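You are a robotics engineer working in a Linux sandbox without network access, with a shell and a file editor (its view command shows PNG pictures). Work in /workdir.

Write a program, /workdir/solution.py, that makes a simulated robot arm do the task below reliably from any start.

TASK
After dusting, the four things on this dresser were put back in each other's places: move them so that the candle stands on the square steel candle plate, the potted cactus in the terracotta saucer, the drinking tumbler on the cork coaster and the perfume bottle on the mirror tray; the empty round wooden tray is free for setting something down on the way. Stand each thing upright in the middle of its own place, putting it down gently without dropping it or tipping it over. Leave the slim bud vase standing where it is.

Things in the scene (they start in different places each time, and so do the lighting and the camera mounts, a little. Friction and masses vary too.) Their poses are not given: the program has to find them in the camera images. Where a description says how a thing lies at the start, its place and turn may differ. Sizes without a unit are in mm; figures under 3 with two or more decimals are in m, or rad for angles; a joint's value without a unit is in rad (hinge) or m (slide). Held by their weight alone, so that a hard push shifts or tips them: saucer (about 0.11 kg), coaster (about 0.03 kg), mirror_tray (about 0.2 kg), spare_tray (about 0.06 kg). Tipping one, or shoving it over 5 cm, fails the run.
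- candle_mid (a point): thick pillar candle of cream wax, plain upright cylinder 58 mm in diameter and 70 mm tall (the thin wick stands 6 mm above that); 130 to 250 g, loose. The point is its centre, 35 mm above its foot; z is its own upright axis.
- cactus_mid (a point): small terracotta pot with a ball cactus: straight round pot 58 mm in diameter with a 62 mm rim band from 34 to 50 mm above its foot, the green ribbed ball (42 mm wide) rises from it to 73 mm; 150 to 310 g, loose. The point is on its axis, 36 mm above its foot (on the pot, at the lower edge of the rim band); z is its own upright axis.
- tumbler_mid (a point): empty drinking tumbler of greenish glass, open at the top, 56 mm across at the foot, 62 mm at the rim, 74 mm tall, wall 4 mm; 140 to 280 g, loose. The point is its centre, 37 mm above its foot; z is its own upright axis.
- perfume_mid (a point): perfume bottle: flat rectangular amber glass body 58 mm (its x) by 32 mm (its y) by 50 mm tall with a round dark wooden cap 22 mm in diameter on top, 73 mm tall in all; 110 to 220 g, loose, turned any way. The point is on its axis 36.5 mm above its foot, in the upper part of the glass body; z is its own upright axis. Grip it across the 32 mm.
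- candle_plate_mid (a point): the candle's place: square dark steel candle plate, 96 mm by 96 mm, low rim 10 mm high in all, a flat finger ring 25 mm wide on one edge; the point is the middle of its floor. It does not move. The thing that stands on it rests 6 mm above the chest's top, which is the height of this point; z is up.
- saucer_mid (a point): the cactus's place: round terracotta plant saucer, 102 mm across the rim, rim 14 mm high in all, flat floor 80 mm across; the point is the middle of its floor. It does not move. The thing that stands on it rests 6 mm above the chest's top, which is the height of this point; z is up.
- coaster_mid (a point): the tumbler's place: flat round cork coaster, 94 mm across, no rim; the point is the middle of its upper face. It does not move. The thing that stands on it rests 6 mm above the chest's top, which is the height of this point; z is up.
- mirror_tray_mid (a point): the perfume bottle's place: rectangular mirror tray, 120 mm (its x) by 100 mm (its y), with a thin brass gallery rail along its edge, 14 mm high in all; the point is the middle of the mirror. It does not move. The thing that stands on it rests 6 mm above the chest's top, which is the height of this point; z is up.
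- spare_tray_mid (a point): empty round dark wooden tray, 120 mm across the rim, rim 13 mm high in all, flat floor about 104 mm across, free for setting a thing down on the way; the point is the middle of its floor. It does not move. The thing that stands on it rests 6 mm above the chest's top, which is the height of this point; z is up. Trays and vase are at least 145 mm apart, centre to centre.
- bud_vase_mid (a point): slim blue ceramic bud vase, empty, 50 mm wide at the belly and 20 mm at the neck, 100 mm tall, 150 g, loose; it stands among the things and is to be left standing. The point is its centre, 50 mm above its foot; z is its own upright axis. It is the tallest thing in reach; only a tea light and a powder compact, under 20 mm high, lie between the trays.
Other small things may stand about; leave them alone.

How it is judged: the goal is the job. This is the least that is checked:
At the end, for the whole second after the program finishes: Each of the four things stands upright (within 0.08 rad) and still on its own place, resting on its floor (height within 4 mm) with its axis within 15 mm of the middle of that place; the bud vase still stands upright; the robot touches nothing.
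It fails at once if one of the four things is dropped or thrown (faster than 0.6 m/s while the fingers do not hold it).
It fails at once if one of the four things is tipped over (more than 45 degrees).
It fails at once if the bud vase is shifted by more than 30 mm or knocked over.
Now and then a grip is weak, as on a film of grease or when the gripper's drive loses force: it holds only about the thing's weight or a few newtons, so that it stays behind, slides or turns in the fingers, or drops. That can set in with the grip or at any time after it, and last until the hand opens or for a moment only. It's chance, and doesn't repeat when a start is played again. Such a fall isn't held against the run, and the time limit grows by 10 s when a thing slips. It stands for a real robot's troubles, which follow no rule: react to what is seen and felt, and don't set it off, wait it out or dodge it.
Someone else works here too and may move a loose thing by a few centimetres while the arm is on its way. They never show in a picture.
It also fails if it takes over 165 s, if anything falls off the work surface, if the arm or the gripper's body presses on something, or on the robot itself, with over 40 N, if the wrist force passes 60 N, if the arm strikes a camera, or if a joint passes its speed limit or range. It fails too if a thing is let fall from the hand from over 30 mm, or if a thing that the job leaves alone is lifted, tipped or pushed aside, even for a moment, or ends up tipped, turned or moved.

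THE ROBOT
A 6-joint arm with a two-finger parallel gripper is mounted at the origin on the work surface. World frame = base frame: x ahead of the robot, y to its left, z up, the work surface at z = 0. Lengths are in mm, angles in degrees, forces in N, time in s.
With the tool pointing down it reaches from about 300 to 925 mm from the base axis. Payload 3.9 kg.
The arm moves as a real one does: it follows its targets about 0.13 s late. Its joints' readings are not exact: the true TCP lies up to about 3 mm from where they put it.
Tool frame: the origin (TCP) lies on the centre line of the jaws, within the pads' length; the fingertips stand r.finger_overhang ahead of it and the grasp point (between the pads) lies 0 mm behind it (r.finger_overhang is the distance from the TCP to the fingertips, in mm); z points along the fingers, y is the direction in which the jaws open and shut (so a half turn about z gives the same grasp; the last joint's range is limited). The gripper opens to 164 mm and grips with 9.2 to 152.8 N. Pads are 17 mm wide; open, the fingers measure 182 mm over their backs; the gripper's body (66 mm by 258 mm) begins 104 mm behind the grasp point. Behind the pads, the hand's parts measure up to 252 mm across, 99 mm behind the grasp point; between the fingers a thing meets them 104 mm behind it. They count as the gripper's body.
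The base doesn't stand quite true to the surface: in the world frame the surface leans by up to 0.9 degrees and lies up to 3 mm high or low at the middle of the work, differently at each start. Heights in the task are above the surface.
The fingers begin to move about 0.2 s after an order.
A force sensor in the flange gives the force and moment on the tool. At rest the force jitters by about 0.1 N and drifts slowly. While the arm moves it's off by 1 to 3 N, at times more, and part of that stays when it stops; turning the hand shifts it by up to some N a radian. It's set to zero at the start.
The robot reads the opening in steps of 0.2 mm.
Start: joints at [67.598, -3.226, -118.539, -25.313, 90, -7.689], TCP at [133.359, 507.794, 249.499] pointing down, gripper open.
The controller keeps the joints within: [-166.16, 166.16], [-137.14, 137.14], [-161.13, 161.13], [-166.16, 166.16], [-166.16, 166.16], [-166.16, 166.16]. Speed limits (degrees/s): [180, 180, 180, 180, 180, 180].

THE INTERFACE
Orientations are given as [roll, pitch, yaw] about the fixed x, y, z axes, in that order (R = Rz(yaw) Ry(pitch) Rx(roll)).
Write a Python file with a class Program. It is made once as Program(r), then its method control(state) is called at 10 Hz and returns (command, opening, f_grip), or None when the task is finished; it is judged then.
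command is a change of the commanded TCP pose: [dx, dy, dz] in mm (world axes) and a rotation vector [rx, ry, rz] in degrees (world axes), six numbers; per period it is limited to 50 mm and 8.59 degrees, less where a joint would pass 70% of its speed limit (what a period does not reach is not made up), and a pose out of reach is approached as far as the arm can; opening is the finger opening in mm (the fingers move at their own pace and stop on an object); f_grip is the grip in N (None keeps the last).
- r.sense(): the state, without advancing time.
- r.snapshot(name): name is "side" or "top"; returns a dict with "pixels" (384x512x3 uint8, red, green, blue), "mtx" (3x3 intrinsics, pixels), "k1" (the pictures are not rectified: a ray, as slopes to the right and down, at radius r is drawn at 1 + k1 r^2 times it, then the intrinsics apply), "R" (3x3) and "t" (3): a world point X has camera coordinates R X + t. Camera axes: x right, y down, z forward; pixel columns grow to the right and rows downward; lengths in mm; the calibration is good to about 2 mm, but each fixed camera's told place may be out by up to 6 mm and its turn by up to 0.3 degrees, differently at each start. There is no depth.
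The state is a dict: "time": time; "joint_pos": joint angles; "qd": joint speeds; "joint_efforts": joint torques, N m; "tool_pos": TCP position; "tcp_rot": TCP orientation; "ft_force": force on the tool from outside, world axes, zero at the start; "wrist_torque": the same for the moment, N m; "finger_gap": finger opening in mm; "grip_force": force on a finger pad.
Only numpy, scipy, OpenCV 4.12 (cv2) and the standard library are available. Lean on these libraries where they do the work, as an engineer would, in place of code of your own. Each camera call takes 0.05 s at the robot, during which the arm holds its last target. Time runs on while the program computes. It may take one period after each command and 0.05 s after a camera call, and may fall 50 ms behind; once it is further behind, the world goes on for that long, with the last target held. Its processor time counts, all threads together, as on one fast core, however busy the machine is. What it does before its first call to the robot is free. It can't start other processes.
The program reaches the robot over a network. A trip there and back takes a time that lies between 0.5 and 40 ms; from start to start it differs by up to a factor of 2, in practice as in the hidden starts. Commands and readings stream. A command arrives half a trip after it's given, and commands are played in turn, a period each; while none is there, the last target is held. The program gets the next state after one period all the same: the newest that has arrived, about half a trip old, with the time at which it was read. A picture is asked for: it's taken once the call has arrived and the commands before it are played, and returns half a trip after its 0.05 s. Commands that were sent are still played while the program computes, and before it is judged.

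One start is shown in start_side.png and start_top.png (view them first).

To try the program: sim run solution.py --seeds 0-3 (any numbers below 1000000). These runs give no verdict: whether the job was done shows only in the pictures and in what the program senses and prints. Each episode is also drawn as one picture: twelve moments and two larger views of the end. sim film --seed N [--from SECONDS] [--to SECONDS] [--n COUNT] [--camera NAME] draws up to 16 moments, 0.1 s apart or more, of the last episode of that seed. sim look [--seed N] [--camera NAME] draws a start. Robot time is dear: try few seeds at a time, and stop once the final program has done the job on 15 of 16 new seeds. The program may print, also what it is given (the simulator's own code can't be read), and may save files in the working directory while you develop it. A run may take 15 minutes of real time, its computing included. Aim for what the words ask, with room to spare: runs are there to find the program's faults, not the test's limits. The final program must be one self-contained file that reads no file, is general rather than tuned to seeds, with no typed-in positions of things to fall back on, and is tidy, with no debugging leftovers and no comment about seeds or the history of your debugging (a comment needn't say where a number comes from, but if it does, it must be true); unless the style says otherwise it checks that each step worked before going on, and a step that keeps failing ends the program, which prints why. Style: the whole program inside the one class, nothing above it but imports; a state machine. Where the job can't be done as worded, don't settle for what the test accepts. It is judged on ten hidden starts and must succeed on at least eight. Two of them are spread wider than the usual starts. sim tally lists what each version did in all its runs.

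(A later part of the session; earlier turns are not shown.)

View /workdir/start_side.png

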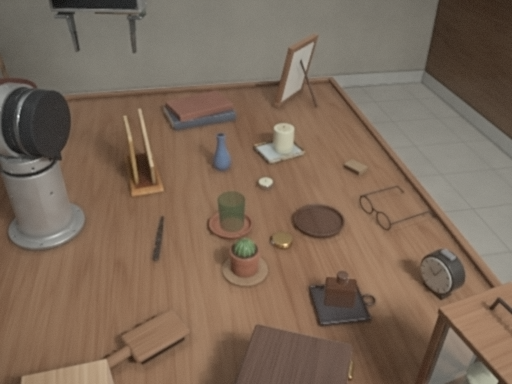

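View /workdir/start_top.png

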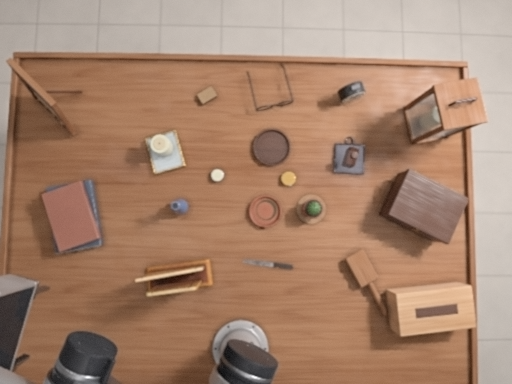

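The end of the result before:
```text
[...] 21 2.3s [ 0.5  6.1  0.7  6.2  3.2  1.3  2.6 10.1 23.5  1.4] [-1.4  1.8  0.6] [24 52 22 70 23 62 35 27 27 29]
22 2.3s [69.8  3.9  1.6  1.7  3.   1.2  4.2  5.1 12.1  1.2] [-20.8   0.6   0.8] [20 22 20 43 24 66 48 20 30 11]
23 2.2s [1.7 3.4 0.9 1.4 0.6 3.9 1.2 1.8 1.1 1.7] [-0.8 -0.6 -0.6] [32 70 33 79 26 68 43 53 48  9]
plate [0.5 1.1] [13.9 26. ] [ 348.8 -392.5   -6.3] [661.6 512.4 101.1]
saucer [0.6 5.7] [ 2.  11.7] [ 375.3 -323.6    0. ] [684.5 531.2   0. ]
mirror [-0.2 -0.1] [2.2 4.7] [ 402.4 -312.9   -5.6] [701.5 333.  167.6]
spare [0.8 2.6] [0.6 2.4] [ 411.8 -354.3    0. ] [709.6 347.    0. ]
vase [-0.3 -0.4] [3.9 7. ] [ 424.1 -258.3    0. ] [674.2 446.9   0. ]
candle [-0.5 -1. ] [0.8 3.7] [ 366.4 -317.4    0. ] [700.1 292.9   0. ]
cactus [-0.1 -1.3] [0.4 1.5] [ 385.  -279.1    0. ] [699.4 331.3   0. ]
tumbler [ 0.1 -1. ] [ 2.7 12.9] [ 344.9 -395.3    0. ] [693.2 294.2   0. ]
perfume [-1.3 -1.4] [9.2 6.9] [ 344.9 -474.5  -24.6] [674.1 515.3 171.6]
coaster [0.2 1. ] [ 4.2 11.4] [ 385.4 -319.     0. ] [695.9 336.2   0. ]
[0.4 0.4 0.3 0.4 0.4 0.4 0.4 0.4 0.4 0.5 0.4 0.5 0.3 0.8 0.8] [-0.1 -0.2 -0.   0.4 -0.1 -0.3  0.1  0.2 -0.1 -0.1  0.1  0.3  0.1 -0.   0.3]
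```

View /workdir/o_side.png

View /workdir/o_top.png

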